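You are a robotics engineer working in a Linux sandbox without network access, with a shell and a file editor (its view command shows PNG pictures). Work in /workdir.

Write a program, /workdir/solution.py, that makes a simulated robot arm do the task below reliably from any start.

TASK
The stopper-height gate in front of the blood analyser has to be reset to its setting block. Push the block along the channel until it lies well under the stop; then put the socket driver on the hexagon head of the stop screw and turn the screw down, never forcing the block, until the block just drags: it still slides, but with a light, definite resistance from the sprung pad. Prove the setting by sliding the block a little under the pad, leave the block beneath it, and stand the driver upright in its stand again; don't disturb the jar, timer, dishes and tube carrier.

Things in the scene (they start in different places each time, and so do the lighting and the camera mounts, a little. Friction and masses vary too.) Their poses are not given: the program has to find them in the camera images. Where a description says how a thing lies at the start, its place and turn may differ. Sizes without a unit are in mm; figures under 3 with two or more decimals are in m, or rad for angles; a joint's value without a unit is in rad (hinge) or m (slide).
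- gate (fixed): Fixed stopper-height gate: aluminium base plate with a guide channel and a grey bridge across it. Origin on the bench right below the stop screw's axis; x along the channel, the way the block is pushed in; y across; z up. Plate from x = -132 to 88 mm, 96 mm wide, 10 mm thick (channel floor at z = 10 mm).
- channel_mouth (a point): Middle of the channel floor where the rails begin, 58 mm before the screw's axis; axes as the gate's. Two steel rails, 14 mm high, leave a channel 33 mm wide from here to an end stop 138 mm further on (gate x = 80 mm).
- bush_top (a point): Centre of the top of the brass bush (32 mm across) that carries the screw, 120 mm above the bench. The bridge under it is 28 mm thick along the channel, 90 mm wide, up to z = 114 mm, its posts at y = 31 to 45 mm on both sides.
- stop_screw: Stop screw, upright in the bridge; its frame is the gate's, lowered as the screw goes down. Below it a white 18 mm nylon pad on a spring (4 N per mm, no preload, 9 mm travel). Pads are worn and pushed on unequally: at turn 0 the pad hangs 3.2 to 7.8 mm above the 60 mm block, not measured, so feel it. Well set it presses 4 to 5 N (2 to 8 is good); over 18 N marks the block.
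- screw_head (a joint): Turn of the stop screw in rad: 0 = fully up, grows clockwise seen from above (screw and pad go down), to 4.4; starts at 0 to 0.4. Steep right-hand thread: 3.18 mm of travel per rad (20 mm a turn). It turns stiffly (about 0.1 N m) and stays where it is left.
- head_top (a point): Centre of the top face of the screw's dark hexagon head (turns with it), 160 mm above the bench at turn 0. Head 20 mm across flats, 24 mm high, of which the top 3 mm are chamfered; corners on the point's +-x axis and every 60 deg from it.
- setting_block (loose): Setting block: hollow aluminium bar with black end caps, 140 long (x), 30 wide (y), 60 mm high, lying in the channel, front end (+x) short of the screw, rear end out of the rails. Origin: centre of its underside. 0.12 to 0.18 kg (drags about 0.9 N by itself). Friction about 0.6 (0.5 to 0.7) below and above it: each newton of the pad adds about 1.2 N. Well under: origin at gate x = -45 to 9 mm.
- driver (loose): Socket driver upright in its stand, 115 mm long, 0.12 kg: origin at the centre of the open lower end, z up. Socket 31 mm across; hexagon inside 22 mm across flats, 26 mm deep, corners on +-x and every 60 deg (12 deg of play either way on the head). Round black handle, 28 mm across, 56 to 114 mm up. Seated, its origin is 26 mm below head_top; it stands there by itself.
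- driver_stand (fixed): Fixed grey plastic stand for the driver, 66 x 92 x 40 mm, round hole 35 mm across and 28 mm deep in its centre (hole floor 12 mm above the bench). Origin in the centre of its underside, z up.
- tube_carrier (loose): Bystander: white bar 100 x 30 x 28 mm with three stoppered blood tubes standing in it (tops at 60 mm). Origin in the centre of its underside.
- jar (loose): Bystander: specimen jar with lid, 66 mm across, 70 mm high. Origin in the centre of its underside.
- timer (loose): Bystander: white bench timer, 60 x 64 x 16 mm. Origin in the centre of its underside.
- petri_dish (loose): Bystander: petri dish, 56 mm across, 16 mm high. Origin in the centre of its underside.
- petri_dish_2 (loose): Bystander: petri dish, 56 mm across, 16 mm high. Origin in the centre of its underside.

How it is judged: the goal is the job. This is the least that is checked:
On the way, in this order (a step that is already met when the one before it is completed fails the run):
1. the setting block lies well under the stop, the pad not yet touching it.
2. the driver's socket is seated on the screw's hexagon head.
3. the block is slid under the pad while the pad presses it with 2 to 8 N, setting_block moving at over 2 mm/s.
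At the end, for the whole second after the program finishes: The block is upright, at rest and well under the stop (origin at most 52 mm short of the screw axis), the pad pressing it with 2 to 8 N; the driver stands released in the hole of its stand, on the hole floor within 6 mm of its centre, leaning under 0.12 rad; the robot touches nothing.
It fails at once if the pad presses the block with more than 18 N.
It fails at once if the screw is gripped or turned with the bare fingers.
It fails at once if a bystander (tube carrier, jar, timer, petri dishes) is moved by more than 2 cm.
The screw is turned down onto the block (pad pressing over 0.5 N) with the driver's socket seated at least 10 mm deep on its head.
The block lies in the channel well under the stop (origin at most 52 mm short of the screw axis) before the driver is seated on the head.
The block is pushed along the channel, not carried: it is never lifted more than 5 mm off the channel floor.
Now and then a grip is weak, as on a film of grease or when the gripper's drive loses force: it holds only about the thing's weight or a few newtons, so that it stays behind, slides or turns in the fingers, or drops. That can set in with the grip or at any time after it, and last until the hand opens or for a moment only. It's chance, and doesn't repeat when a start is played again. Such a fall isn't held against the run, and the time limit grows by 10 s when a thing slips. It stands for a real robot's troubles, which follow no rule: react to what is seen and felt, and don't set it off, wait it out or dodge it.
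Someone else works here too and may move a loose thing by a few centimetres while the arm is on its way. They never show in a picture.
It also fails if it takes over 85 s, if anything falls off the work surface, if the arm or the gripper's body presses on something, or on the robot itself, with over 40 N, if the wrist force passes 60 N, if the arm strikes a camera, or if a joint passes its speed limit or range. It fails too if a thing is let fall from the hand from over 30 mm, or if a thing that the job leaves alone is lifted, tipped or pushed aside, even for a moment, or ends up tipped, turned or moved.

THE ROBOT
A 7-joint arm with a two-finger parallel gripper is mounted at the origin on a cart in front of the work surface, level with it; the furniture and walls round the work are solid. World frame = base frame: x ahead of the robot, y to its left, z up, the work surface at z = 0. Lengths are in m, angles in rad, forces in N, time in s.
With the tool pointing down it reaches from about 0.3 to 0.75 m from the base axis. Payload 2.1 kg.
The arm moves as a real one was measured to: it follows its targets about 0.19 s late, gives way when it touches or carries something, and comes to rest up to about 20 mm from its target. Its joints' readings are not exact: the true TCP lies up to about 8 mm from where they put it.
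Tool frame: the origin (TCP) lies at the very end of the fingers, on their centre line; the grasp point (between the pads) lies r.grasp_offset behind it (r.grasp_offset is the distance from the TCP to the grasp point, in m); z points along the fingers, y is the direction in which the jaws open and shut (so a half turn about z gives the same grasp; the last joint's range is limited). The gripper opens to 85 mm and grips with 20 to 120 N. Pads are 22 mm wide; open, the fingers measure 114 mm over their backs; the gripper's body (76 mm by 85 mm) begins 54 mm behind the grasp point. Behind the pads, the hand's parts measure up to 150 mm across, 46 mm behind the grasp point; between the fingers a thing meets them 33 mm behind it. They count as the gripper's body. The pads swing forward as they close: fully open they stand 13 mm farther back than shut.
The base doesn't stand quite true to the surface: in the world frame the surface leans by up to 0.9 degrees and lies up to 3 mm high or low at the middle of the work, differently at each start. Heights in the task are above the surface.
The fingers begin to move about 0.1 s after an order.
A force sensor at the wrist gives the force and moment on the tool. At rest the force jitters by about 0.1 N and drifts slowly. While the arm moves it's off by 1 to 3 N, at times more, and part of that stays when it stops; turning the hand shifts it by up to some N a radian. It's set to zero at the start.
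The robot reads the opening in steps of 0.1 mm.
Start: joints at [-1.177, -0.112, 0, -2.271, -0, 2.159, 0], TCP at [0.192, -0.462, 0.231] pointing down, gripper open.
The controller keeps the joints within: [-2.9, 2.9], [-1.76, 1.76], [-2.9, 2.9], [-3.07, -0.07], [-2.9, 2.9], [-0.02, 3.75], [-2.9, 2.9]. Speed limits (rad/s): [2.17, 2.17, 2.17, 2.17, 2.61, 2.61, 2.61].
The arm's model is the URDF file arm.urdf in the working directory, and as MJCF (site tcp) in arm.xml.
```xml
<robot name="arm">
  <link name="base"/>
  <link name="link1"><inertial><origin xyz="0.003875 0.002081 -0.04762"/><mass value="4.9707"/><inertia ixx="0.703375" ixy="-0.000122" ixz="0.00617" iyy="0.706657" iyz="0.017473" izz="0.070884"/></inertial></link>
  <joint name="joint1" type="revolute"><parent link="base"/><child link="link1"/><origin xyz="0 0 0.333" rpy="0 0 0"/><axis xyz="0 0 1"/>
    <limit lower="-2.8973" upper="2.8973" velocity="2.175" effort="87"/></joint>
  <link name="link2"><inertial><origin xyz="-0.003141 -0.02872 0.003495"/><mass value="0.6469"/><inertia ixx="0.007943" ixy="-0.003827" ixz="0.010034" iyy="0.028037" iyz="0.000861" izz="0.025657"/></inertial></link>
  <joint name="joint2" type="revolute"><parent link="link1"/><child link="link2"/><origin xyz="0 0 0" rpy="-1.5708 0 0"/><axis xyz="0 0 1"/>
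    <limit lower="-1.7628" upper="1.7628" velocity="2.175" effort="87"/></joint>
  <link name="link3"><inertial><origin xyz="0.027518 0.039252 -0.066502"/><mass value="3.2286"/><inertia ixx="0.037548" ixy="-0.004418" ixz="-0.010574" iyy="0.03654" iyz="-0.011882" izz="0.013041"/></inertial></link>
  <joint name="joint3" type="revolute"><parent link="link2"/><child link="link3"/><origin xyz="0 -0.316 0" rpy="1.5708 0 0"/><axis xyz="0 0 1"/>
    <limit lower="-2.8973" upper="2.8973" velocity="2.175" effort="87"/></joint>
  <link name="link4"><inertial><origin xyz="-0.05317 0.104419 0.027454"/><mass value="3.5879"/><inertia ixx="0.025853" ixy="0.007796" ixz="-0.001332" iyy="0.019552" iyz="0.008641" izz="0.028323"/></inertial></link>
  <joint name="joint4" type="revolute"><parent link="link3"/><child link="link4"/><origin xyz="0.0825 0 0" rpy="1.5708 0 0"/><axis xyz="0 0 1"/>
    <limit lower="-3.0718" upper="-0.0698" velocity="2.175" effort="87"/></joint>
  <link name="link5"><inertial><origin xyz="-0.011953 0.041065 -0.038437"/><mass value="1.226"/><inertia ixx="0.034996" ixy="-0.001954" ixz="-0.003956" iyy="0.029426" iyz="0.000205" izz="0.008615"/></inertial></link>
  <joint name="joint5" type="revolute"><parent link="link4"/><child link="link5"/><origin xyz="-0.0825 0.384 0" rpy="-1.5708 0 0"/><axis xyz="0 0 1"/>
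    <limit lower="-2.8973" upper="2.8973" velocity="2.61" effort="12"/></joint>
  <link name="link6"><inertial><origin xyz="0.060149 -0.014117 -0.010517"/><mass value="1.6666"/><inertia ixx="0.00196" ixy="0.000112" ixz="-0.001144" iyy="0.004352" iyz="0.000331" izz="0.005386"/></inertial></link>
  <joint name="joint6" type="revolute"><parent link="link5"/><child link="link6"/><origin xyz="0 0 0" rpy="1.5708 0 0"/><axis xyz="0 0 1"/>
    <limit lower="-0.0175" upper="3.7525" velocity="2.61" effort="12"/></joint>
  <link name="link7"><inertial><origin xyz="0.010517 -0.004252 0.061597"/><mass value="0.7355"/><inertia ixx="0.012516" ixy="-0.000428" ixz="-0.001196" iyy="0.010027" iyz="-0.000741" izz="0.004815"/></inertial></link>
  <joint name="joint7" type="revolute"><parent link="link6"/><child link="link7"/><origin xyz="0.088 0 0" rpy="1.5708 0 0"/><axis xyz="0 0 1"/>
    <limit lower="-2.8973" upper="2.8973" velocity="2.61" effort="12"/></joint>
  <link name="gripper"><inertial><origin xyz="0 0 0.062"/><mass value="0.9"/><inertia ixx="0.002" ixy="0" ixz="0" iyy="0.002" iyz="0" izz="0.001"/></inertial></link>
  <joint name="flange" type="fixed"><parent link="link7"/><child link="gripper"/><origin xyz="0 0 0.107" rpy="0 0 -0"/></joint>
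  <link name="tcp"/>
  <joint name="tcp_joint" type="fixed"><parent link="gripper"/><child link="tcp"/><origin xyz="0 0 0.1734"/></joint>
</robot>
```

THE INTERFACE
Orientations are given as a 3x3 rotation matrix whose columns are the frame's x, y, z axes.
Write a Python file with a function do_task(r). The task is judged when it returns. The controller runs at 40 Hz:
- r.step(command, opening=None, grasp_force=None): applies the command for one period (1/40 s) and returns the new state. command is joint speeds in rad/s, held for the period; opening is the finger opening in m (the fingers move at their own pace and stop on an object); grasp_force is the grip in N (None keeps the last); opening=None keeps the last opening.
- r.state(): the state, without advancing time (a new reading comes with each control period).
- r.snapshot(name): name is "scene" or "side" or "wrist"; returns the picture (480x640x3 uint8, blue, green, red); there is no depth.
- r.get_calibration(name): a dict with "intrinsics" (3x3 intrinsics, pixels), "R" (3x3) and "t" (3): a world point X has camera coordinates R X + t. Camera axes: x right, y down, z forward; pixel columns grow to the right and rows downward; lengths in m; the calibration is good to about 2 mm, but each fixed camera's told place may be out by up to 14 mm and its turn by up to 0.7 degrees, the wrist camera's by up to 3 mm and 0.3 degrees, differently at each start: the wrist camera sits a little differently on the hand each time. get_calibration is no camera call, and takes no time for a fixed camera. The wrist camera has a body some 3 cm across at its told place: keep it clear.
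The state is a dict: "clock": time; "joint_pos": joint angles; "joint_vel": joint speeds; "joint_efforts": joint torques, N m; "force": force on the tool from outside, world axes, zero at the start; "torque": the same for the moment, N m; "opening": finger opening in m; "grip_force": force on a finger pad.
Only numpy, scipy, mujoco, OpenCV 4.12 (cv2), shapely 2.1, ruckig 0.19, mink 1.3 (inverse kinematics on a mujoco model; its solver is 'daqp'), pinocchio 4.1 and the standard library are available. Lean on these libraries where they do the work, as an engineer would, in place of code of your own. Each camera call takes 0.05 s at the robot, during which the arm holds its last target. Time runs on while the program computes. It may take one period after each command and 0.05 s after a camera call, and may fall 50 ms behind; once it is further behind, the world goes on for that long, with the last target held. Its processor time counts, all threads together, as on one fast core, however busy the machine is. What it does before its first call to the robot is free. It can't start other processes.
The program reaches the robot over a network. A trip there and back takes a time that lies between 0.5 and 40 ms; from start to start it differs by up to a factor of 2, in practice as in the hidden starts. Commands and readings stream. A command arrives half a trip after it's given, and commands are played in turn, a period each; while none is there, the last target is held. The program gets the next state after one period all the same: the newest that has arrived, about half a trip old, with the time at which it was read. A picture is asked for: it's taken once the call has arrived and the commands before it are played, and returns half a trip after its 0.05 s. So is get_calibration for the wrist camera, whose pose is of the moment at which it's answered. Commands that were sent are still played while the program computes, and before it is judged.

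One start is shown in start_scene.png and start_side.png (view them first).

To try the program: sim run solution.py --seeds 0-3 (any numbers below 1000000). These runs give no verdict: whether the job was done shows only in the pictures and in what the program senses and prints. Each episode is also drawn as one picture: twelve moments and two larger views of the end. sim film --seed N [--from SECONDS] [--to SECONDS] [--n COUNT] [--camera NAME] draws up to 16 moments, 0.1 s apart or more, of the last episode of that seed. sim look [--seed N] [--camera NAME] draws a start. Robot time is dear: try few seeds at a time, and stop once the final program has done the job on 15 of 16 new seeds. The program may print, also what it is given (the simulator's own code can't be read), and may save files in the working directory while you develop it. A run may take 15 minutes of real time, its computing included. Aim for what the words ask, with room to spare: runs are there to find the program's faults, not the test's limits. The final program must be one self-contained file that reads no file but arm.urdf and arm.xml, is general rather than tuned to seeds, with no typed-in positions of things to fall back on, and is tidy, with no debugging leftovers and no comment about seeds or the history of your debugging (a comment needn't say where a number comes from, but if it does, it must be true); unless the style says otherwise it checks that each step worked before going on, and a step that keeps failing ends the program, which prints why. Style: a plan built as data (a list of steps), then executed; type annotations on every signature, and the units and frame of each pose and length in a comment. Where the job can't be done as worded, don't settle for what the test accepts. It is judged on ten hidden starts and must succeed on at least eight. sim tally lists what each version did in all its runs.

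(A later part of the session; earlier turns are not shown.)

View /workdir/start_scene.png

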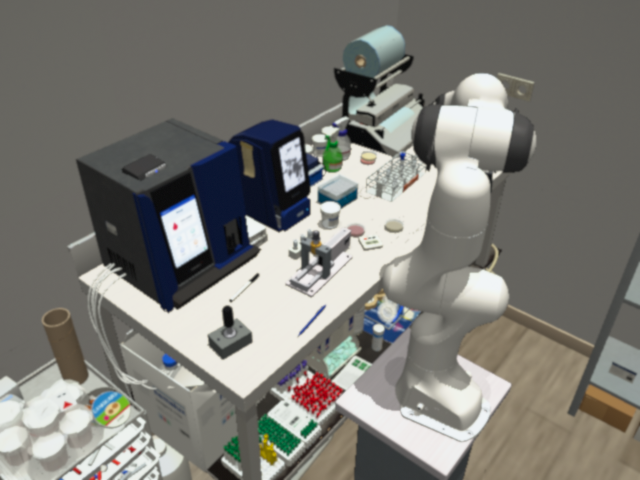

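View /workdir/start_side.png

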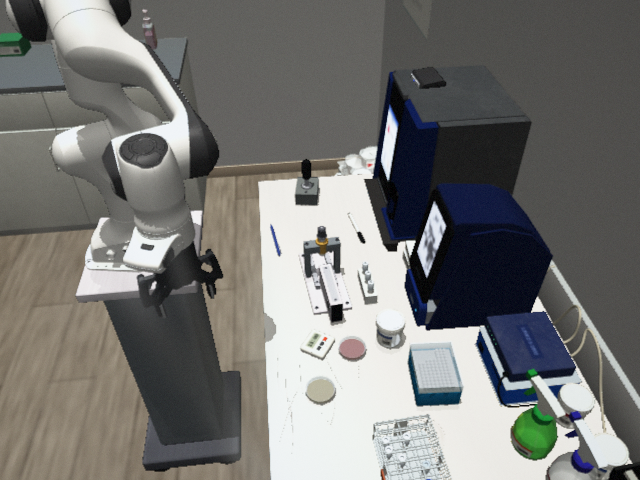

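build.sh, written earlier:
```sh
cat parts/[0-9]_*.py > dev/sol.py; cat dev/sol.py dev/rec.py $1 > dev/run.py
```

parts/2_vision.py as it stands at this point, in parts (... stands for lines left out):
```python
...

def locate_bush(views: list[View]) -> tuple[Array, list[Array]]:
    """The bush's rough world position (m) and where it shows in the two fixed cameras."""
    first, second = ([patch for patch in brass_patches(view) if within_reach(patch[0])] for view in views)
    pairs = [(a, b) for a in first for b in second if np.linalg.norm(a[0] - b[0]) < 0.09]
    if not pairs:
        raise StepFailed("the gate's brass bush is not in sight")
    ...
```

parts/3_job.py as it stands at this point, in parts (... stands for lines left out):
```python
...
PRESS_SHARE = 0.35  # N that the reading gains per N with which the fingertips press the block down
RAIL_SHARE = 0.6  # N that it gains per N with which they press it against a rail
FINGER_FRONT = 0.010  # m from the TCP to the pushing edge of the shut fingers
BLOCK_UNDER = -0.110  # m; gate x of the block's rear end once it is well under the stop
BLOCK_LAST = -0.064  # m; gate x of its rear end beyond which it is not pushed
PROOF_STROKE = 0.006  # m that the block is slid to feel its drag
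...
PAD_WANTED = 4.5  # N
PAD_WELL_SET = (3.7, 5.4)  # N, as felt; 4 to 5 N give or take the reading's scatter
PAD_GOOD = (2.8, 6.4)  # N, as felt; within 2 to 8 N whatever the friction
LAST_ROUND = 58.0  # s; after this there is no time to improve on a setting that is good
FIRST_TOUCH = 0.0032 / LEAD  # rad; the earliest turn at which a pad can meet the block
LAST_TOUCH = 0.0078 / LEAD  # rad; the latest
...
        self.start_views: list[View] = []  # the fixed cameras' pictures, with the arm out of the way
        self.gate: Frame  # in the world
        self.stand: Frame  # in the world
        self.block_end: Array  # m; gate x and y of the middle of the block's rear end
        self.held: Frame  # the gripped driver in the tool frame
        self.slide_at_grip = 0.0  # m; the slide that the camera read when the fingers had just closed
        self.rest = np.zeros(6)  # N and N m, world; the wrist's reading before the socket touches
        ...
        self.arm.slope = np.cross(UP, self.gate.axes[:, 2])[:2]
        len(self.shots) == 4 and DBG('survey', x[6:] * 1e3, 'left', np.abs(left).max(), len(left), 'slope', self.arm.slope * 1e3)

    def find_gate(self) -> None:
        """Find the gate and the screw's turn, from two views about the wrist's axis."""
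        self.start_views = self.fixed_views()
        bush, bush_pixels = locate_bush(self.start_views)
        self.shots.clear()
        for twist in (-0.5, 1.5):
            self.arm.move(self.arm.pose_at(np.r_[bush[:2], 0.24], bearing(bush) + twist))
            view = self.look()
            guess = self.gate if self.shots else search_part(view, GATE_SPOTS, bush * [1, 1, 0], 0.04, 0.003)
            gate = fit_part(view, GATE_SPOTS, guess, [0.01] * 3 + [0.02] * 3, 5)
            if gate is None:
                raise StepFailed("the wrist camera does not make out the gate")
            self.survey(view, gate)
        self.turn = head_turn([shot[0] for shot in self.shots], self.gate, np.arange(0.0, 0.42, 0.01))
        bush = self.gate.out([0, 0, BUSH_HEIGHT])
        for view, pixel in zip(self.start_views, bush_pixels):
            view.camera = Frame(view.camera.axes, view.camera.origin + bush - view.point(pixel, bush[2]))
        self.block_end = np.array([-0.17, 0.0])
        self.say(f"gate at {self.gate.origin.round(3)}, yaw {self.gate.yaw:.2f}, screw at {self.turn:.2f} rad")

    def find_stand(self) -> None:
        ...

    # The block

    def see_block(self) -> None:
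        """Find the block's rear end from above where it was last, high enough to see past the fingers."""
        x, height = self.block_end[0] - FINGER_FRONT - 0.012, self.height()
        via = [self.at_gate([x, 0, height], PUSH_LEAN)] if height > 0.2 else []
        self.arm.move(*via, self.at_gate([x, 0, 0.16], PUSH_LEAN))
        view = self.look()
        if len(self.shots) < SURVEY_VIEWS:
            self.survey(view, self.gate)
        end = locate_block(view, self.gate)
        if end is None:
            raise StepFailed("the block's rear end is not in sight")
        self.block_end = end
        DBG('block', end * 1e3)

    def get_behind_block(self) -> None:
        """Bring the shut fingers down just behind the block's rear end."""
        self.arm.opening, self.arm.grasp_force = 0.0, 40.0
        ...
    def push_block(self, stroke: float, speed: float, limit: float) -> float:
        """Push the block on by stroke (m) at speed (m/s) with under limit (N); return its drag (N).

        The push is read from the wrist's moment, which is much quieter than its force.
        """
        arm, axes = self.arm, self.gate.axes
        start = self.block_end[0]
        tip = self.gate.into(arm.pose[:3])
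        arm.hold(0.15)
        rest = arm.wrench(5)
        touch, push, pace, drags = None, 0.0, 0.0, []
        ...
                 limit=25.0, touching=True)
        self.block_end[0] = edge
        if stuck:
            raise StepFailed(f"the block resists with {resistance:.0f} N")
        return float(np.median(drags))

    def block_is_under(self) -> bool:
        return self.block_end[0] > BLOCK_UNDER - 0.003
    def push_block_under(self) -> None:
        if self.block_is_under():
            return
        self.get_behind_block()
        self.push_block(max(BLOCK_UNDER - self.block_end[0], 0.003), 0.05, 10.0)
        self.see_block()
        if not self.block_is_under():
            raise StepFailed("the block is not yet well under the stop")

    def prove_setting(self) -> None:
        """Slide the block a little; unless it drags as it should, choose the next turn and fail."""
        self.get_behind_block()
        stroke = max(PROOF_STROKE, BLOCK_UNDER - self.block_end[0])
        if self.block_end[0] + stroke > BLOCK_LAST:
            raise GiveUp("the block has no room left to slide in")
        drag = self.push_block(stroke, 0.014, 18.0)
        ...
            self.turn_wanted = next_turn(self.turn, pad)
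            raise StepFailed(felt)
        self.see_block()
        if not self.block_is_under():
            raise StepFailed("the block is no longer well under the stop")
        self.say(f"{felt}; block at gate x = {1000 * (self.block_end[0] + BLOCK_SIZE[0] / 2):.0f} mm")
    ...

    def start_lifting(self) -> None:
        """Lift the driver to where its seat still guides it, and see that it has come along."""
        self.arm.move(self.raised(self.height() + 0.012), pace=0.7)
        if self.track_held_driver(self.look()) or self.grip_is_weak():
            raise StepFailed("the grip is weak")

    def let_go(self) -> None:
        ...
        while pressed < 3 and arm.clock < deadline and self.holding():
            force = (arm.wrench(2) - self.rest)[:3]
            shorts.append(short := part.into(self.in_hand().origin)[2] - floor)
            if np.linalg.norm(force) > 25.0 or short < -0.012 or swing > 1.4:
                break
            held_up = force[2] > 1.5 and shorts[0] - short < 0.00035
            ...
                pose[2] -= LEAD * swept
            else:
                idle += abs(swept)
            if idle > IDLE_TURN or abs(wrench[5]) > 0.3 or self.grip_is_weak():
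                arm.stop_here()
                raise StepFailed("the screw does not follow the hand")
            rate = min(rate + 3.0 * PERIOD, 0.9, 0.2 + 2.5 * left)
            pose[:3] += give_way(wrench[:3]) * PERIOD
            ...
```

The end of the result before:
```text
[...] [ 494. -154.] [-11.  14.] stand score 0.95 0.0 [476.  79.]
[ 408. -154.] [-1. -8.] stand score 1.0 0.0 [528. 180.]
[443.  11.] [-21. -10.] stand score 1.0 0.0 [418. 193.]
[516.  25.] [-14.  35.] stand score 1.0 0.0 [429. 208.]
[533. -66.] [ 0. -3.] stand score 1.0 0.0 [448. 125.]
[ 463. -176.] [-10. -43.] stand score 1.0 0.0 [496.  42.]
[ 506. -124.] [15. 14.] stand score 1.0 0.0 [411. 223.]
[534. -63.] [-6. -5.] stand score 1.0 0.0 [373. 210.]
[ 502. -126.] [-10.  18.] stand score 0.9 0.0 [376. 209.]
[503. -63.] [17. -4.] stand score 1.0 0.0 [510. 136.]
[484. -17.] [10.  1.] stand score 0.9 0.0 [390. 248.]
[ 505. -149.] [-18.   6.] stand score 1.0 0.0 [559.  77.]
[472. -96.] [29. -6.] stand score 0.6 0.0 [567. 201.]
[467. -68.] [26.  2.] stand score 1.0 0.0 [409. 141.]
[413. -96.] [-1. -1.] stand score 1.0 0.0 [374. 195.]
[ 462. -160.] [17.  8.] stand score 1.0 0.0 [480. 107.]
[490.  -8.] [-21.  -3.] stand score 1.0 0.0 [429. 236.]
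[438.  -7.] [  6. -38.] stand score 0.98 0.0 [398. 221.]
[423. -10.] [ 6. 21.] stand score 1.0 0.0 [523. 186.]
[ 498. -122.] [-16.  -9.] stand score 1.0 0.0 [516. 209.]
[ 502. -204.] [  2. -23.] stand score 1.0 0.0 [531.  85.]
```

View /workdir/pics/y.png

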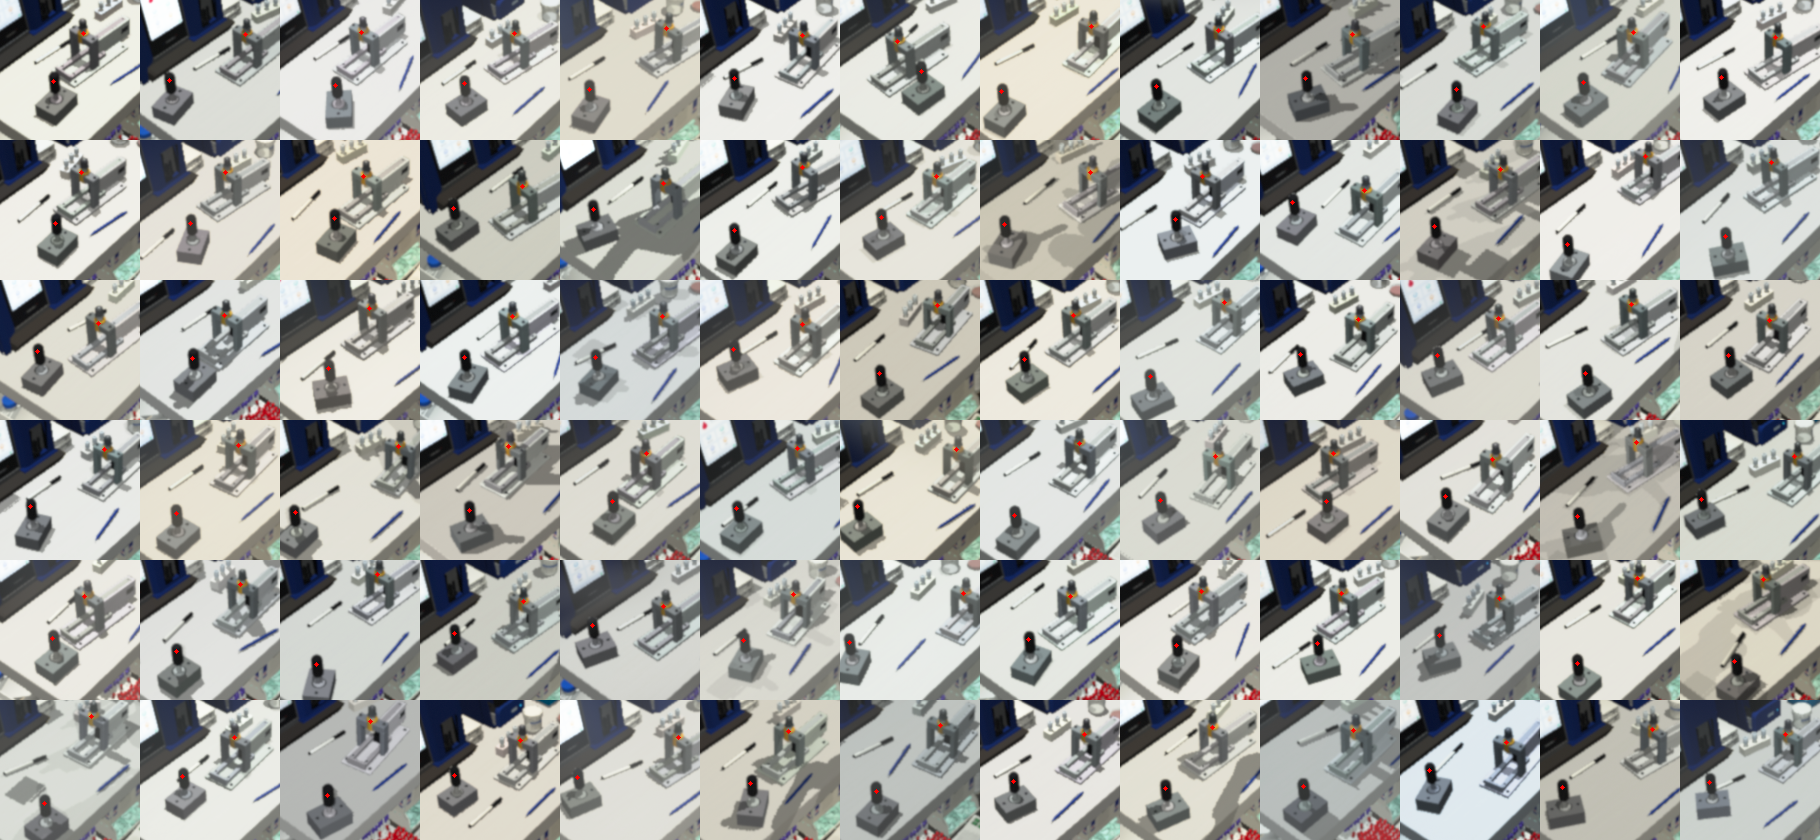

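```bash
cd /workdir; python3 - <<'E'
s=open('parts/2_vision.py').read()
s=s.replace("""    first, second = ([patch for patch in brass_patches(view) if within_reach(patch[0])] for view in views)
    pairs = [(a, b) for a in first for b in second if np.linalg.norm(a[0] - b[0]) < 0.09]""","""    first, second = map(brass_patches, views)
    pairs = [(a, b) for a in first for b in second
             if np.linalg.norm(a[0] - b[0]) < 0.09 and within_reach((a[0] + b[0]) / 2)]""")
open('parts/2_vision.py','w').write(s)
s=open('parts/3_job.py').read()
a=s.index("    def find_gate");b=s.index("        self.turn = head_turn")
s=s[:a]+'''    def find_gate(self) -> None:
        """Find the gate and the screw's turn, from two views about the wrist's axis."""
        self.start_views = self.start_views or self.fixed_views()
        bush, bush_pixels = locate_bush(self.start_views)
        self.shots.clear()
        for twist in (-0.5, 1.5, 0.4, -1.2):
            self.arm.move(self.arm.pose_at(np.r_[bush[:2], 0.24], bearing(bush) + twist))
            view = self.look()
            guess = self.gate if self.shots else search_part(view, GATE_SPOTS, bush * [1, 1, 0], 0.04, 0.003)
            gate = fit_part(view, GATE_SPOTS, guess, [0.01] * 3 + [0.02] * 3, 5)
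            if gate is not None:
                self.survey(view, gate)
            if len(self.shots) == 2:
                break
        else:
            raise StepFailed("the wrist camera does not make out the gate")
'''+s[b:]
s=s.replace("        self.block_end = np.array([-0.17, 0.0])\n","").replace("""        self.block_end: Array  # m; gate x and y of the middle of the block's rear end
""","""        # m; gate x and y of the block's rear end. Until it is seen: where to look for it first.
        self.block_end = np.array([CHANNEL_MOUTH / 2 - BLOCK_SIZE[0], 0.0])
""").replace("BLOCK_UNDER = ","CHANNEL_MOUTH = -0.058  # m; gate x where the rails begin\nBLOCK_UNDER = ",1)
a=s.index("    def see_block");b=s.index("    def get_behind")
s=s[:a]+'''    def see_block(self) -> None:
        """Find the block's rear end from above where it was last, high enough to see past the fingers."""
        for back, height in ((0.022, 0.16), (0.06, 0.19)):  # m behind that end; m, gate z
            pose = self.at_gate([self.block_end[0] - back, 0, height], PUSH_LEAN)
            self.arm.move(self.raised(self.height(), pose), pose)
            view = self.look()
            if len(self.shots) < SURVEY_VIEWS:
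                self.survey(view, self.gate)
            end = locate_block(view, self.gate)
            if end is not None:
                self.block_end = end
                return
        raise StepFailed("the block's rear end is not in sight")

'''+s[b:]
s=s.replace("""        if stuck:
            raise StepFailed(f"the block resists with {resistance:.0f} N")
        return float(np.median(drags))""","""        return limit if stuck else float(np.median(drags))""").replace("""        The push is read from the wrist's moment, which is much quieter than its force.
""","""        The push is read from the wrist's moment, which is much quieter than its force.
        A block that will not go is left, and the limit is returned.
""")
s=s.replace("""            return
        self.get_behind_block()
""","""            return
        self.arm.move(self.raised(TRAVEL_HEIGHT))
        self.get_behind_block()
""")
s=s.replace("""        stroke = max(PROOF_STROKE, BLOCK_UNDER - self.block_end[0])
        if self.block_end[0] + stroke > BLOCK_LAST:""","""        start = self.block_end[0]
        stroke = max(PROOF_STROKE, BLOCK_UNDER - start)
        if start + stroke > BLOCK_LAST:""").replace("""        if not self.block_is_under():
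            raise StepFailed("the block is no longer well under the stop")""","""        if not self.block_is_under() or self.block_end[0] < start + PROOF_STROKE / 2:
            raise StepFailed("the block has not slid on under the pad")""")
s=s.replace("""        self.arm.move(self.raised(self.height() + 0.012), pace=0.7)
        if self.track_held_driver(self.look()) or self.grip_is_weak():
""","""        seat = self.in_hand().origin
        self.arm.move(self.raised(self.height() + 0.012), pace=0.7)
        if self.track_held_driver(self.look()) or self.grip_is_weak():
            self.arm.move(self.driver_at(seat + 0.001 * UP, self.arm.pose[3]), pace=0.7, touching=True)
""").replace("swing > 1.4","swing > 1.2").replace("LAST_ROUND = 58.0","LAST_ROUND = 59.0")
s=s.replace("""            if idle > IDLE_TURN or abs(wrench[5]) > 0.3 or self.grip_is_weak():
                arm.stop_here()
                raise StepFailed("the screw does not follow the hand")""","""            weak = self.grip_is_weak()
            if weak or idle > IDLE_TURN or abs(wrench[5]) > 0.3:
                arm.stop_here()
                raise StepFailed("the grip is weak" if weak else "the screw does not follow the hand")""")
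open('parts/3_job.py','w').write(s)
E
cat > dev/final.sh <<'E'
sh dev/build.sh; grep -v DBG dev/sol.py > solution.py; python3 -m py_compile solution.py; awk 'length>110{print FILENAME": "FNR}' solution.py
E
sh dev/final.sh; sed -n '/- the job/,$p' solution.py
```

```text
solution.py: 617
solution.py: 793
solution.py: 1116
# ---------------------------------------------------------------------------- the job

UP = np.array([0.0, 0.0, 1.0])
SURVEY_VIEWS = 4  # the first views of the gate, which also calibrate the robot
GATE_SPREAD = [0.01, 0.01, 0.005, 0.01, 0.01, 0.03]  # m and rad; likely error of a level gate frame
MOUNT_SPREAD = [0.0015] * 3 + [0.002] * 3  # m and rad; likely error of the wrist camera's mount
OFFSET_SPREAD = [0.004, 0.004, 0.008, 0.012, 0.012, 0.012]  # rad; likely error of joints 2 to 7

TRAVEL_HEIGHT = 0.225  # m; gate z of the TCP at which the empty hand clears the screw
CARRY_HEIGHT = 0.270  # m; the same with the driver in the hand, or standing on the screw
GRIP_HEIGHT = 0.072  # m; driver z of the TCP when the handle is held
HOVER_HEIGHT = 0.145  # m; driver z of the TCP when the hand is clear above it
PICK_LEAN = 0.25  # rad; the hand's lean for picking up a lying driver
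GRIP_FORCE = 80.0  # N
HANDLE_CLEAR = 0.060  # m; finger opening for passing over the handle
SEAT_DEPTH = 0.026  # m of the head inside the seated socket
SEAT_TWIST = 1.4  # rad; the hand's yaw beyond its bearing from the base, when it brings the driver

PUSH_HEIGHT = 0.040  # m; gate z of the fingertips: half way up the block, so that it cannot tip
PUSH_LEAN = 0.2  # rad; only the fingertips touch, and the hand stays clear of the bridge
PUSH_LEVER = 0.252  # m; wrist moment per N of push at the fingertips, as measured
PRESS_SHARE = 0.35  # N that the reading gains per N with which the fingertips press the block down
RAIL_SHARE = 0.6  # N that it gains per N with which they press it against a rail
FINGER_FRONT = 0.010  # m from the TCP to the pushing edge of the shut fingers
CHANNEL_MOUTH = -0.058  # m; gate x where the rails begin
BLOCK_UNDER = -0.110  # m; gate x of the block's rear end once it is well under the stop
BLOCK_LAST = -0.064  # m; gate x of its rear end beyond which it is not pushed
PROOF_STROKE = 0.006  # m that the block is slid to feel its drag

PAD_RATE = 4000 * LEAD  # N of pad force per rad of screw
DRAG_PER_NEWTON = 1.2  # N of drag per N of pad force
OWN_DRAG = 0.9  # N
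PAD_WANTED = 4.5  # N
PAD_WELL_SET = (3.7, 5.4)  # N, as felt; 4 to 5 N give or take the reading's scatter
PAD_GOOD = (2.8, 6.4)  # N, as felt; within 2 to 8 N whatever the friction
LAST_ROUND = 59.0  # s; after this there is no time to improve on a setting that is good
FIRST_TOUCH = 0.0032 / LEAD  # rad; the earliest turn at which a pad can meet the block
LAST_TOUCH = 0.0078 / LEAD  # rad; the latest
GENTLE_TURN = 7.5 / PAD_RATE  # rad; the most that the screw goes past a possible touch unproved
DRIVING_TORQUE = 0.055  # N m; above this the socket is turning the screw
IDLE_TURN = 0.7  # rad; more than this without that torque is no longer the socket's play


def give_way(force: Array) -> Array:
    """Level velocity (m/s) that yields to the part of a side force (N) above the sensor's error."""
    side = force * [1, 1, 0]
    size = np.linalg.norm(side) + 1e-9
    return side / size * np.clip(0.0015 * (size - 1.5), 0.0, 0.01)


def next_turn(turn: float, pad: float) -> float:
    """The screw's turn (rad) to try next, after feeling this pad force (N) at this turn."""
    if pad > 0.8:
        return turn + (PAD_WANTED - pad) / PAD_RATE
    likely_touch = (turn + max(turn + 0.2, LAST_TOUCH)) / 2
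    return min(turn + GENTLE_TURN, likely_touch + PAD_WANTED / PAD_RATE)


class Job:
    """What is known of the bench so far, and the steps that the plan is made of."""

    def __init__(self, robot: Any) -> None:
        self.robot = robot
        self.arm = Arm(robot)
        told = robot.get_calibration("wrist")
        self.intrinsics = told["intrinsics"]
        self.mount = self.arm.tool.relating(told_frame(told))  # the wrist camera in the tool frame
        self.told_mount = self.mount
        self.shots: list[tuple[View, Array, Array, Array]] = []  # view, joints, gate spots, their pixels
        self.start_views: list[View] = []  # the fixed cameras' pictures, with the arm out of the way
        self.gate: Frame  # in the world
        self.stand: Frame  # in the world
        # m; gate x and y of the block's rear end. Until it is seen: where to look for it first.
        self.block_end = np.array([CHANNEL_MOUTH / 2 - BLOCK_SIZE[0], 0.0])
        self.held: Frame  # the gripped driver in the tool frame
        self.slide_at_grip = 0.0  # m; the slide that the camera read when the fingers had just closed
        self.rest = np.zeros(6)  # N and N m, world; the wrist's reading before the socket touches
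        self.turn = 0.0  # rad; the screw's present turn
        self.turn_wanted = FIRST_TOUCH + GENTLE_TURN  # rad

    def say(self, text: str) -> None:
        print(f"{self.arm.clock:5.1f} s  {text}")

    # Looking

    def look(self) -> View:
        """A wrist picture, taken once the arm is still."""
        self.arm.settle(0.003)
        image = self.robot.snapshot("wrist")
        self.arm.state = self.robot.state()
        return View(image, self.intrinsics, self.arm.tool.carrying(self.mount))

    def fixed_views(self) -> list[View]:
        told = {name: self.robot.get_calibration(name) for name in ("side", "scene")}
        return [View(self.robot.snapshot(name), c["intrinsics"], told_frame(c)) for name, c in told.items()]

    def at_gate(self, point: Sequence[float], lean: float = 0.0) -> Array:
        """The pose with the TCP at a gate point (m) and the hand facing along the channel."""
        return self.arm.pose_at(self.gate.out(point), self.gate.yaw, lean)

    def height(self) -> float:
        """Gate z (m) of the TCP at the present pose."""
        return float(self.gate.into(self.arm.pose[:3])[2])

    def raised(self, height: float, pose: Array | None = None) -> Array:
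        """A pose (the present one if none), moved up to a gate z (m) if it is lower."""
        pose = np.array(self.arm.pose if pose is None else pose)
        pose[:3] += self.gate.axes[:, 2] * max(height - self.gate.into(pose[:3])[2], 0.0)
        return pose

    def camera_over(self, point: Array, height: float) -> Array:
        """The pose at a gate z (m) that has the wrist camera nearly straight above a world point."""
        pose = self.raised(height, self.arm.pose_at(point, bearing(point) + SEAT_TWIST))
        pose[:2] -= 0.85 * (self.arm.axes_of(pose) @ self.mount.origin)[:2]
        return pose

    def survey(self, view: View, guess: Frame) -> None:
        """Add a view of the gate, then fit gate, camera mount and joint offsets to all such views."""
        self.shots.append((view, self.arm.state["joint_pos"], *sightings(view, GATE_SPOTS, guess, 0.007)))
        level = Frame(turned([0, 0, guess.yaw]), guess.origin * [1, 1, 0])

        def misses(x: Array) -> Array:
            mount = self.told_mount.nudged(x[6:12])
            for shot, joints, _, _ in self.shots:
                shot.camera = self.arm.tool_with(joints, np.r_[0.0, x[12:]]).carrying(mount)
            return np.concatenate([(shot.pixels(level.nudged(x[:6]).out(centres)) - pixels).ravel()
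                                   for shot, _, centres, pixels in self.shots])

        x, left = fit(misses, GATE_SPREAD + MOUNT_SPREAD + OFFSET_SPREAD)
        if np.median(np.abs(left)) > 1.0:
            self.shots.pop()
            raise StepFailed("the views of the gate disagree")
        self.gate, self.mount = level.nudged(x[:6]), self.told_mount.nudged(x[6:12])
        self.arm.adopt_offsets(np.r_[0.0, x[12:]])
        self.arm.slope = np.cross(UP, self.gate.axes[:, 2])[:2]

    def find_gate(self) -> None:
        """Find the gate and the screw's turn, from two views about the wrist's axis."""
        self.start_views = self.start_views or self.fixed_views()
        bush, bush_pixels = locate_bush(self.start_views)
        self.shots.clear()
        for twist in (-0.5, 1.5, 0.4, -1.2):
            self.arm.move(self.arm.pose_at(np.r_[bush[:2], 0.24], bearing(bush) + twist))
            view = self.look()
            guess = self.gate if self.shots else search_part(view, GATE_SPOTS, bush * [1, 1, 0], 0.04, 0.003)
            gate = fit_part(view, GATE_SPOTS, guess, [0.01] * 3 + [0.02] * 3, 5)
            if gate is not None:
                self.survey(view, gate)
            if len(self.shots) == 2:
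                break
        else:
            raise StepFailed("the wrist camera does not make out the gate")
        self.turn = head_turn([shot[0] for shot in self.shots], self.gate, np.arange(0.0, 0.42, 0.01))
        bush = self.gate.out([0, 0, BUSH_HEIGHT])
        for view, pixel in zip(self.start_views, bush_pixels):
            view.camera = Frame(view.camera.axes, view.camera.origin + bush - view.point(pixel, bush[2]))
        self.say(f"gate at {self.gate.origin.round(3)}, yaw {self.gate.yaw:.2f}, screw at {self.turn:.2f} rad")

    def find_stand(self) -> None:
        """Find the driver with the fixed cameras, then its stand's hole with the wrist camera."""
        foot = locate_stand(self.start_views, self.gate)
        self.arm.move(self.raised(TRAVEL_HEIGHT), self.camera_over(foot, TRAVEL_HEIGHT))
        view = self.look()
        guess = search_part(view, STAND_SPOTS, foot, 0.025, 0.0015)
        guess = Frame(self.gate.axes @ turned([0, 0, guess.yaw - self.gate.yaw]), guess.origin)
        stand = fit_part(view, STAND_SPOTS, guess, [0.01, 0.01, 0.003, 1e-4, 1e-4, 0.1], 2)
        if stand is None:
            driver = locate_handle(view, Frame(self.gate.axes, foot + HOLE_FLOOR * UP), 0.025)
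            driver = driver and locate_handle(view, driver)
            if driver is None:
                raise StepFailed("the wrist camera makes out neither the stand nor the driver")
            stand = Frame(driver.axes, driver.out([0, 0, -HOLE_FLOOR]))
        self.stand = stand
        self.say(f"stand at {stand.origin.round(3)}")

    # The block

    def see_block(self) -> None:
        """Find the block's rear end from above where it was last, high enough to see past the fingers."""
        for back, height in ((0.022, 0.16), (0.06, 0.19)):  # m behind that end; m, gate z
            pose = self.at_gate([self.block_end[0] - back, 0, height], PUSH_LEAN)
            self.arm.move(self.raised(self.height(), pose), pose)
            view = self.look()
            if len(self.shots) < SURVEY_VIEWS:
                self.survey(view, self.gate)
            end = locate_block(view, self.gate)
            if end is not None:
                self.block_end = end
                return
        raise StepFailed("the block's rear end is not in sight")

    def get_behind_block(self) -> None:
        """Bring the shut fingers down just behind the block's rear end."""
        self.arm.opening, self.arm.grasp_force = 0.0, 40.0
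        self.see_block()
        x, y = self.block_end
        self.arm.move(self.at_gate([x - FINGER_FRONT - 0.010, y, 0.11], PUSH_LEAN),
                      self.at_gate([x - FINGER_FRONT - 0.010, y, PUSH_HEIGHT], PUSH_LEAN), limit=7.0)
        self.arm.settle(0.002)

    def push_block(self, stroke: float, speed: float, limit: float) -> float:
        """Push the block on by stroke (m) at speed (m/s) with under limit (N); return its drag (N).

        The push is read from the wrist's moment, which is much quieter than its force.
        A block that will not go is left, and the limit is returned.
        """
        arm, axes = self.arm, self.gate.axes
        start = self.block_end[0]
        tip = self.gate.into(arm.pose[:3])
        arm.hold(0.15)
        rest = arm.wrench(5)
        touch, push, pace, drags = None, 0.0, 0.0, []
        while True:
            edge = self.gate.into(arm.tool.origin)[0] + FINGER_FRONT
            wrench = arm.wrench(2) - rest
            sideways, resistance = wrench[3:] @ axes[:, :2] / PUSH_LEVER
            if touch is None and (edge > start + 0.004 or edge > start - 0.005 and resistance > 0.5):
                touch = edge
            gone = edge - (start + 0.004 if touch is None else touch)
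            if gone > 0.4 * stroke:
                drags.append(resistance - PRESS_SHARE * wrench[:3] @ axes[:, 2] - RAIL_SHARE * abs(sideways))
            stuck = resistance > limit or tip[0] + FINGER_FRONT - edge > 0.025
            if stuck or gone + pace * 2 * PERIOD > stroke:
                break
            pace = min(pace + 0.15 * PERIOD, speed + 3.0 * max(start - 0.004 - edge, 0.0),
                       0.012 + 2.5 * (stroke - gone))
            tip[0] += pace * PERIOD
            if touch is not None:
                tip[1] += (0.003 * np.clip(sideways, -2.0, 2.0) - tip[1] * pace / 0.04) * PERIOD
            push += 0.3 * (0.7 * resistance - push)
            arm.tick(self.at_gate(tip, PUSH_LEAN), touching=touch is not None, push=push * axes[:, 0])
        arm.stop_here()
        arm.move(self.at_gate([edge - FINGER_FRONT - 0.008, tip[1], PUSH_HEIGHT], PUSH_LEAN),
                 limit=25.0, touching=True)
        self.block_end[0] = edge
        return limit if stuck else float(np.median(drags))

    def block_is_under(self) -> bool:
        return self.block_end[0] > BLOCK_UNDER - 0.003

    def push_block_under(self) -> None:
        if self.block_is_under():
            return
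        self.arm.move(self.raised(TRAVEL_HEIGHT))
        self.get_behind_block()
        self.push_block(max(BLOCK_UNDER - self.block_end[0], 0.003), 0.05, 10.0)
        self.see_block()
        if not self.block_is_under():
            raise StepFailed("the block is not yet well under the stop")

    def prove_setting(self) -> None:
        """Slide the block a little; unless it drags as it should, choose the next turn and fail."""
        self.get_behind_block()
        start = self.block_end[0]
        stroke = max(PROOF_STROKE, BLOCK_UNDER - start)
        if start + stroke > BLOCK_LAST:
            raise GiveUp("the block has no room left to slide in")
        drag = self.push_block(stroke, 0.014, 18.0)
        pad = max(drag - OWN_DRAG, 0.0) / DRAG_PER_NEWTON
        felt = f"at {self.turn:.2f} rad the block drags with {drag:.1f} N: the pad presses {pad:.1f} N"
        low, high = PAD_WELL_SET if self.arm.clock < LAST_ROUND else PAD_GOOD
        if not low <= pad <= high:
            self.turn_wanted = next_turn(self.turn, pad)
            raise StepFailed(felt)
        self.see_block()
        if not self.block_is_under() or self.block_end[0] < start + PROOF_STROKE / 2:
            raise StepFailed("the block has not slid on under the pad")
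        self.say(f"{felt}; block at gate x = {1000 * (self.block_end[0] + BLOCK_SIZE[0] / 2):.0f} mm")

    # The driver

    def in_stand(self) -> Frame:
        """The driver's frame in the world when it stands in the middle of its stand."""
        return Frame(self.stand.axes, self.stand.out([0, 0, HOLE_FLOOR]))

    def on_screw(self) -> Frame:
        """The driver's frame in the world when it is seated on the screw."""
        return Frame(self.gate.axes, self.gate.out([0, 0, HEAD_TOP - LEAD * self.turn - SEAT_DEPTH]))
< truncated lines 282-285 >
...elf.held)

    def held_lean(self) -> float:
        """The lean (rad) of the hand at which the held driver is upright."""
        return float(np.arctan2(self.held.axes[0, 2], -self.held.axes[2, 2]))

    def holding(self) -> bool:
        return self.arm.opening == 0.0 and 0.022 < self.arm.state["opening"] < 0.032

    def grip_is_weak(self) -> bool:
        return self.arm.state["grip_force"] < GRIP_FORCE / 3

    def seen_slide(self, view: View) -> float:
        """How far (m) the driver seems to hang below its known place in the hand."""
        slide = handle_slide(view, self.in_hand()) if abs(self.held_lean()) < 0.5 else 0.0
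        if slide is None or not self.holding():
            raise StepFailed("the driver is not in the hand")
        return slide

    def track_held_driver(self, view: View) -> bool:
        """Update the driver's place in the hand; return whether it has slipped."""
        slide = self.seen_slide(view) - self.slide_at_grip
        if abs(slide) < 0.003:
            return False
        self.held = Frame(self.held.axes, self.held.out([0, 0, -slide]))
        self.say(f"the driver has slid {1000 * slide:.0f} mm down in the fingers")
        return True

    def close_on(self, driver: Frame, pose: Array) -> None:
        """Go to a pose and close the fingers on the driver (world frame)."""
        arm = self.arm
        arm.move(pose, pace=0.8, limit=8.0)
        arm.settle()
        arm.opening = 0.0
        arm.hold(0.2)
        self.held, self.rest = arm.tool.relating(driver), arm.wrench(5)
        self.held.origin[1] = 0.0  # the jaws centre it
        arm.fingers(0.0, GRIP_FORCE)
        self.slide_at_grip = self.seen_slide(self.look())

    def look_down_on(self, driver: Frame) -> Frame | None:
        """Hover over where the upright driver (world frame) should be; return it as seen there."""
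        above = self.arm.pose_at(driver.out([0, 0, HOVER_HEIGHT]), bearing(driver.origin) + SEAT_TWIST)
        far = np.linalg.norm((above - self.arm.pose)[:2]) > 0.1
        clear = max(self.gate.into(above[:3])[2], CARRY_HEIGHT if far else 0.0)
        self.arm.opening = HANDLE_CLEAR
        self.arm.move(self.raised(clear), self.raised(clear, above), above)
        return locate_handle(self.look(), driver)

    def grip_driver(self, driver: Frame) -> None:
        """Take hold of the upright driver (world frame) from above."""
        seen = self.look_down_on(driver)
        if seen is None:
            raise StepFailed("the driver's handle is not where it should be")
        self.close_on(seen, self.arm.pose_at(seen.out([0, 0, GRIP_HEIGHT]), self.arm.pose[3]))

    def start_lifting(self) -> None:
        """Lift the driver to where its seat still guides it, and see that it has come along."""
        seat = self.in_hand().origin
        self.arm.move(self.raised(self.height() + 0.012), pace=0.7)
        if self.track_held_driver(self.look()) or self.grip_is_weak():
            self.arm.move(self.driver_at(seat + 0.001 * UP, self.arm.pose[3]), pace=0.7, touching=True)
            raise StepFailed("the grip is weak")

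    def let_go(self) -> None:
        """Open the hand and lift it clear of the handle."""
        self.arm.fingers(HANDLE_CLEAR)
        self.arm.move(self.raised(min(self.height() + HOVER_HEIGHT - GRIP_HEIGHT, CARRY_HEIGHT)))

    def take_driver_from_stand(self) -> None:
        self.grip_driver(self.in_stand())
        self.start_lifting()

    def grip_seated_driver(self) -> None:
        self.grip_driver(self.on_screw())

    def take_driver_from_screw(self) -> None:
        self.grip_seated_driver()
        self.start_lifting()

    def driver_at(self, point: Array, yaw: float) -> Array:
        """The pose that puts the held driver's origin at a world point (m), upright."""
        pose = self.arm.pose_at(point, yaw, self.held_lean())
        pose[:3] -= self.arm.axes_of(pose) @ self.held.origin
        return pose

    def carry_driver(self, part: Frame, mouth: float) -> View:
        """Bring the driver over a part's z axis, clear above z = mouth (m); return the view there."""
        goal = self.driver_at(part.out([0, 0, mouth + 0.04]), bearing(part.origin) + SEAT_TWIST)
        over = self.raised(CARRY_HEIGHT + 0.015, goal)
        over[4] = self.arm.pose[4]  # any leaning over comes last, once the hand faces its final way
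        self.arm.move(self.raised(CARRY_HEIGHT + 0.015), over, goal, pace=0.85)
        view = self.look()
        self.track_held_driver(view)
        return view

    def lower_driver(self, part: Frame, mouth: float, floor: float, spin: float) -> None:
        """Let the driver down a part's z axis past z = mouth to z = floor (m), pressing lightly.

        While it is held up it is turned at spin (rad/s), and the other way if that wedges it;
        if that is not enough it is also circled round ever wider.
        """
        arm = self.arm
        arm.move(self.driver_at(part.out([0, 0, mouth + 0.004]), arm.pose[3]), pace=0.8, limit=8.0)
        arm.settle()
        arm.hold(0.15)
        self.rest = arm.wrench(4)
        pose, deadline, shorts = arm.pose.copy(), arm.clock + 6.0, deque([np.inf], 4)
        pressed, rate, swing = 0, 0.0, 0.15  # periods on the floor; rad/s; rad since the last reversal
        circling = -2.0 if spin else -0.3  # s
        while pressed < 3 and arm.clock < deadline and self.holding():
            force = (arm.wrench(2) - self.rest)[:3]
            shorts.append(short := part.into(self.in_hand().origin)[2] - floor)
            if np.linalg.norm(force) > 25.0 or short < -0.012 or swing > 1.2:
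                break
            held_up = force[2] > 1.5 and shorts[0] - short < 0.00035
            pressed = pressed + 1 if held_up and force[2] > 2.5 and short < 0.007 else 0
            if swing > 0.25 and -np.sign(spin) * (arm.wrench(4) - self.rest)[5] > 0.05:
                spin, swing = -spin, 0.0
            rate += 0.5 * (spin * (held_up and short > 0.007) - rate)
            swing += abs(rate) * PERIOD
            if force[2] > 1.2:
                sink = max(0.003 * (5.0 - force[2]), -0.01)
            else:
                sink = 0.035 if 0.008 < short < mouth - floor - 0.006 else 0.015
            pose[:3] += (give_way(force) - sink * part.axes[:, 2]) * PERIOD
            pose[3] += rate * PERIOD
            circling += PERIOD * (held_up and short > mouth - floor - 0.006)
            aside = 0.003 * max(circling, 0.0) * ring(np.array(6.0 * circling))
            arm.tick(pose + np.pad(aside, (0, 4)), touching=True)
        arm.stop_here()
        self.track_held_driver(self.look())
        short = part.into(self.in_hand().origin)[2] - floor
        if short > 0.008:
            raise StepFailed(f"the socket stops {1000 * short:.0f} mm short")

    def seat_driver(self) -> None:
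        """Put the socket on the head, feeling for the hexagon anticlockwise: away from the block."""
        head = HEAD_TOP - LEAD * self.turn
        view = self.carry_driver(self.gate, head)
        if block_has_left(view, self.gate, self.block_end):
            self.block_end[0] -= 0.03
            raise StepFailed("the block has been moved")
        self.lower_driver(self.gate, head, head - SEAT_DEPTH, 0.55)

    def turn_screw(self) -> None:
        """Turn the screw to the wanted turn, counting only the rotation that meets its stiffness."""
        arm = self.arm
        sense = np.sign(self.turn_wanted - self.turn)  # +1 is clockwise and down
        pose, yaw, rate, idle, driving = arm.pose.copy(), arm.tool.yaw, 0.0, 0.0, False
        pose[2] += 0.0015
        while (left := sense * (self.turn_wanted - self.turn)) > rate * LAG * PERIOD:
            wrench = arm.wrench(3) - self.rest
            swept, yaw = wrapped(yaw - arm.tool.yaw), arm.tool.yaw
            driving = sense * wrench[5] > DRIVING_TORQUE * (0.7 if driving else 1.0)
            if driving:
                self.turn += swept
                pose[2] -= LEAD * swept
            else:
                idle += abs(swept)
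            weak = self.grip_is_weak()
            if weak or idle > IDLE_TURN or abs(wrench[5]) > 0.3:
                arm.stop_here()
                raise StepFailed("the grip is weak" if weak else "the screw does not follow the hand")
            rate = min(rate + 3.0 * PERIOD, 0.9, 0.2 + 2.5 * left)
            pose[:3] += give_way(wrench[:3]) * PERIOD
            pose[3] -= sense * rate * PERIOD
            arm.tick(pose, touching=True)
        self.turn = self.turn_wanted
        arm.hold(0.1, touching=True)
        arm.move(pose + [0, 0, -0.001, sense * 0.15, 0, 0, 0], touching=True)  # back into the play

    def stand_driver(self) -> None:
        """Stand the driver in its stand if it is in the hand, and see that it stands there."""
        if self.holding():
            self.carry_driver(self.stand, STAND_TOP)
            self.lower_driver(self.stand, STAND_TOP, HOLE_FLOOR, 0.0)
            self.let_go()
        seen = self.look_down_on(self.in_stand())
        if seen is None:
            raise StepFailed("the driver is not standing in its stand")
        off = np.linalg.norm(self.stand.into(seen.origin)[:2])
        self.say(f"the driver stands in its stand, its handle {1000 * off:.1f} mm off the centre")

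    def ground(self, point: Array) -> float:
        """World z (m) of the surface under a world point: stand, gate plate or bench."""
        x, y, _ = self.gate.into(point)
        on_stand = np.all(np.abs(self.stand.into(point)[:2]) < [0.033, 0.046])
        on_plate = -0.132 < x < 0.088 and abs(y) < 0.048
        return float(self.gate.out([x, y, STAND_TOP if on_stand else FLOOR * on_plate])[2])

    def search_for_driver(self) -> Frame:
        """World frame of the lost driver: in its stand, on the screw, or near the way between them."""
        middle = (self.gate.origin + self.stand.origin) / 2
        perched = Frame(self.gate.axes, self.on_screw().out([0, 0, SEAT_DEPTH - 0.003]))
        for twist in (0.0, 1.4, -1.4):
            self.arm.move(self.raised(0.33), self.arm.pose_at(middle + 0.33 * UP, bearing(middle) + twist))
            view = self.look()
            matches = [match_handle(view, guess, 0.005, 0.001) for guess in (self.in_stand(), self.on_screw(), perched)]
            score, driver = max(matches, key=lambda match: match[0])
            if score > 0.6:
                return driver
            rough = locate_fallen_driver(view, dark_places(view, middle, 0.3, 5), self.ground)
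            if rough is not None:
                handle = rough.out([0, 0, HANDLE_MIDDLE])
                self.arm.move(self.camera_over(handle, CARRY_HEIGHT))
                view = self.look()
                driver = locate_fallen_driver(view, dark_places(view, handle, 0.08, 2), self.ground)
                if driver is not None:
                    return driver
        raise StepFailed("the driver is nowhere to be seen")

    def grip_lying_driver(self, driver: Frame) -> None:
        """Take the lying driver (world frame) across its handle, the socket ahead of the hand."""
        arm = self.arm
        handle, backwards = driver.out([0, 0, HANDLE_MIDDLE]), driver.axes[:, 2]
        hand = handle + np.outer([0.0, 0.04, 0.08], backwards)
        near_bridge = np.all(np.abs(self.gate.into(hand)[:, :2]) < [0.05, 0.08], axis=1)
        if near_bridge.any() or not within_reach(hand).all():
            raise GiveUp("there is no room for the hand where the driver has fallen")
        yaw = bearing(handle) + np.clip(wrapped(bearing(-backwards) - bearing(handle)), -2.55, 2.55)
        pose = arm.pose_at(handle - 0.012 * (UP + backwards), yaw, PICK_LEAN)
        arm.opening = 0.042
        arm.move(self.raised(CARRY_HEIGHT, pose), self.raised(self.gate.into(handle)[2] + 0.035, pose))
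        arm.settle(0.002)
        try:
            arm.move(pose, pace=0.4, limit=4.0, touching=True)
        except StepFailed:  # something lies beside the handle: go on with the fingers close in
            arm.fingers(0.031)
            with suppress(StepFailed):
                arm.move(pose, pace=0.3, limit=12.0, touching=True)
            arm.stop_here()
            if arm.pose[2] > handle[2] + 0.002:
                raise
            pose = arm.pose
        axes = turned([*arm.slope, 0]) @ driver.axes
        self.close_on(Frame(axes, handle - HANDLE_MIDDLE * axes[:, 2]), pose)

    def fetch_driver(self) -> None:
        """Take hold of the driver again if it has left the hand, unless it has fallen into its stand."""
        if self.holding():
            return
        self.arm.opening = HANDLE_CLEAR
        driver = self.search_for_driver()
        if driver.axes[2, 2] < 0.5:
            self.grip_lying_driver(driver)
        elif np.linalg.norm(driver.origin - self.in_stand().origin) > 0.008:
            self.grip_driver(Frame(self.gate.axes, driver.origin))


# ---------------------------------------------------------------------------- the plan

class Step(NamedTuple):
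    """An action that checks its own outcome. When it fails, the remedy is run and it is tried again."""
    name: str
    action: Callable[[Job], None]
    remedy: Sequence[Step] = ()
    tries: int = 3


LET_GO = Step("let go of the driver", Job.let_go)
PUSH_BLOCK = Step("push the block under the stop", Job.push_block_under)
TAKE_DRIVER = Step("take the driver from its stand", Job.take_driver_from_stand, [LET_GO])
FETCH_DRIVER = Step("fetch the driver if it has fallen", Job.fetch_driver, [LET_GO])
STAND_DRIVER = Step("stand the driver in its stand", Job.stand_driver, [FETCH_DRIVER])
GRIP_DRIVER = Step("grip the seated driver", Job.grip_seated_driver, [LET_GO])
TURN_SCREW = Step("turn the screw", Job.turn_screw, [LET_GO, GRIP_DRIVER])

PLAN = [
    Step("find the gate", Job.find_gate),
    PUSH_BLOCK,
    Step("find the stand", Job.find_stand),
    TAKE_DRIVER,
    Step("seat the driver on the screw", Job.seat_driver,
         [FETCH_DRIVER, STAND_DRIVER, PUSH_BLOCK, TAKE_DRIVER]),
    TURN_SCREW,
    LET_GO,
    Step("prove the setting", Job.prove_setting, [GRIP_DRIVER, TURN_SCREW, LET_GO], tries=6),
    Step("take the driver off the screw", Job.take_driver_from_screw, [LET_GO]),
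    STAND_DRIVER,
]


def execute(steps: Sequence[Step], job: Job) -> None:
    for step in steps:
        for attempt in range(1, step.tries + 1):
            job.say(step.name)
            try:
                step.action(job)
                break
            except StepFailed as failure:
                if attempt == step.tries:
                    raise GiveUp(f"could not {step.name} in {attempt} tries: {failure}") from failure
                job.say(f"not yet: {failure}")
            execute(step.remedy, job)


def do_task(r: Any) -> None:
    job = Job(r)
    try:
        execute(PLAN, job)
        job.say("done")
    except GiveUp as reason:
        job.arm.stop_here()
        job.say(f"stopped: {reason}")
```

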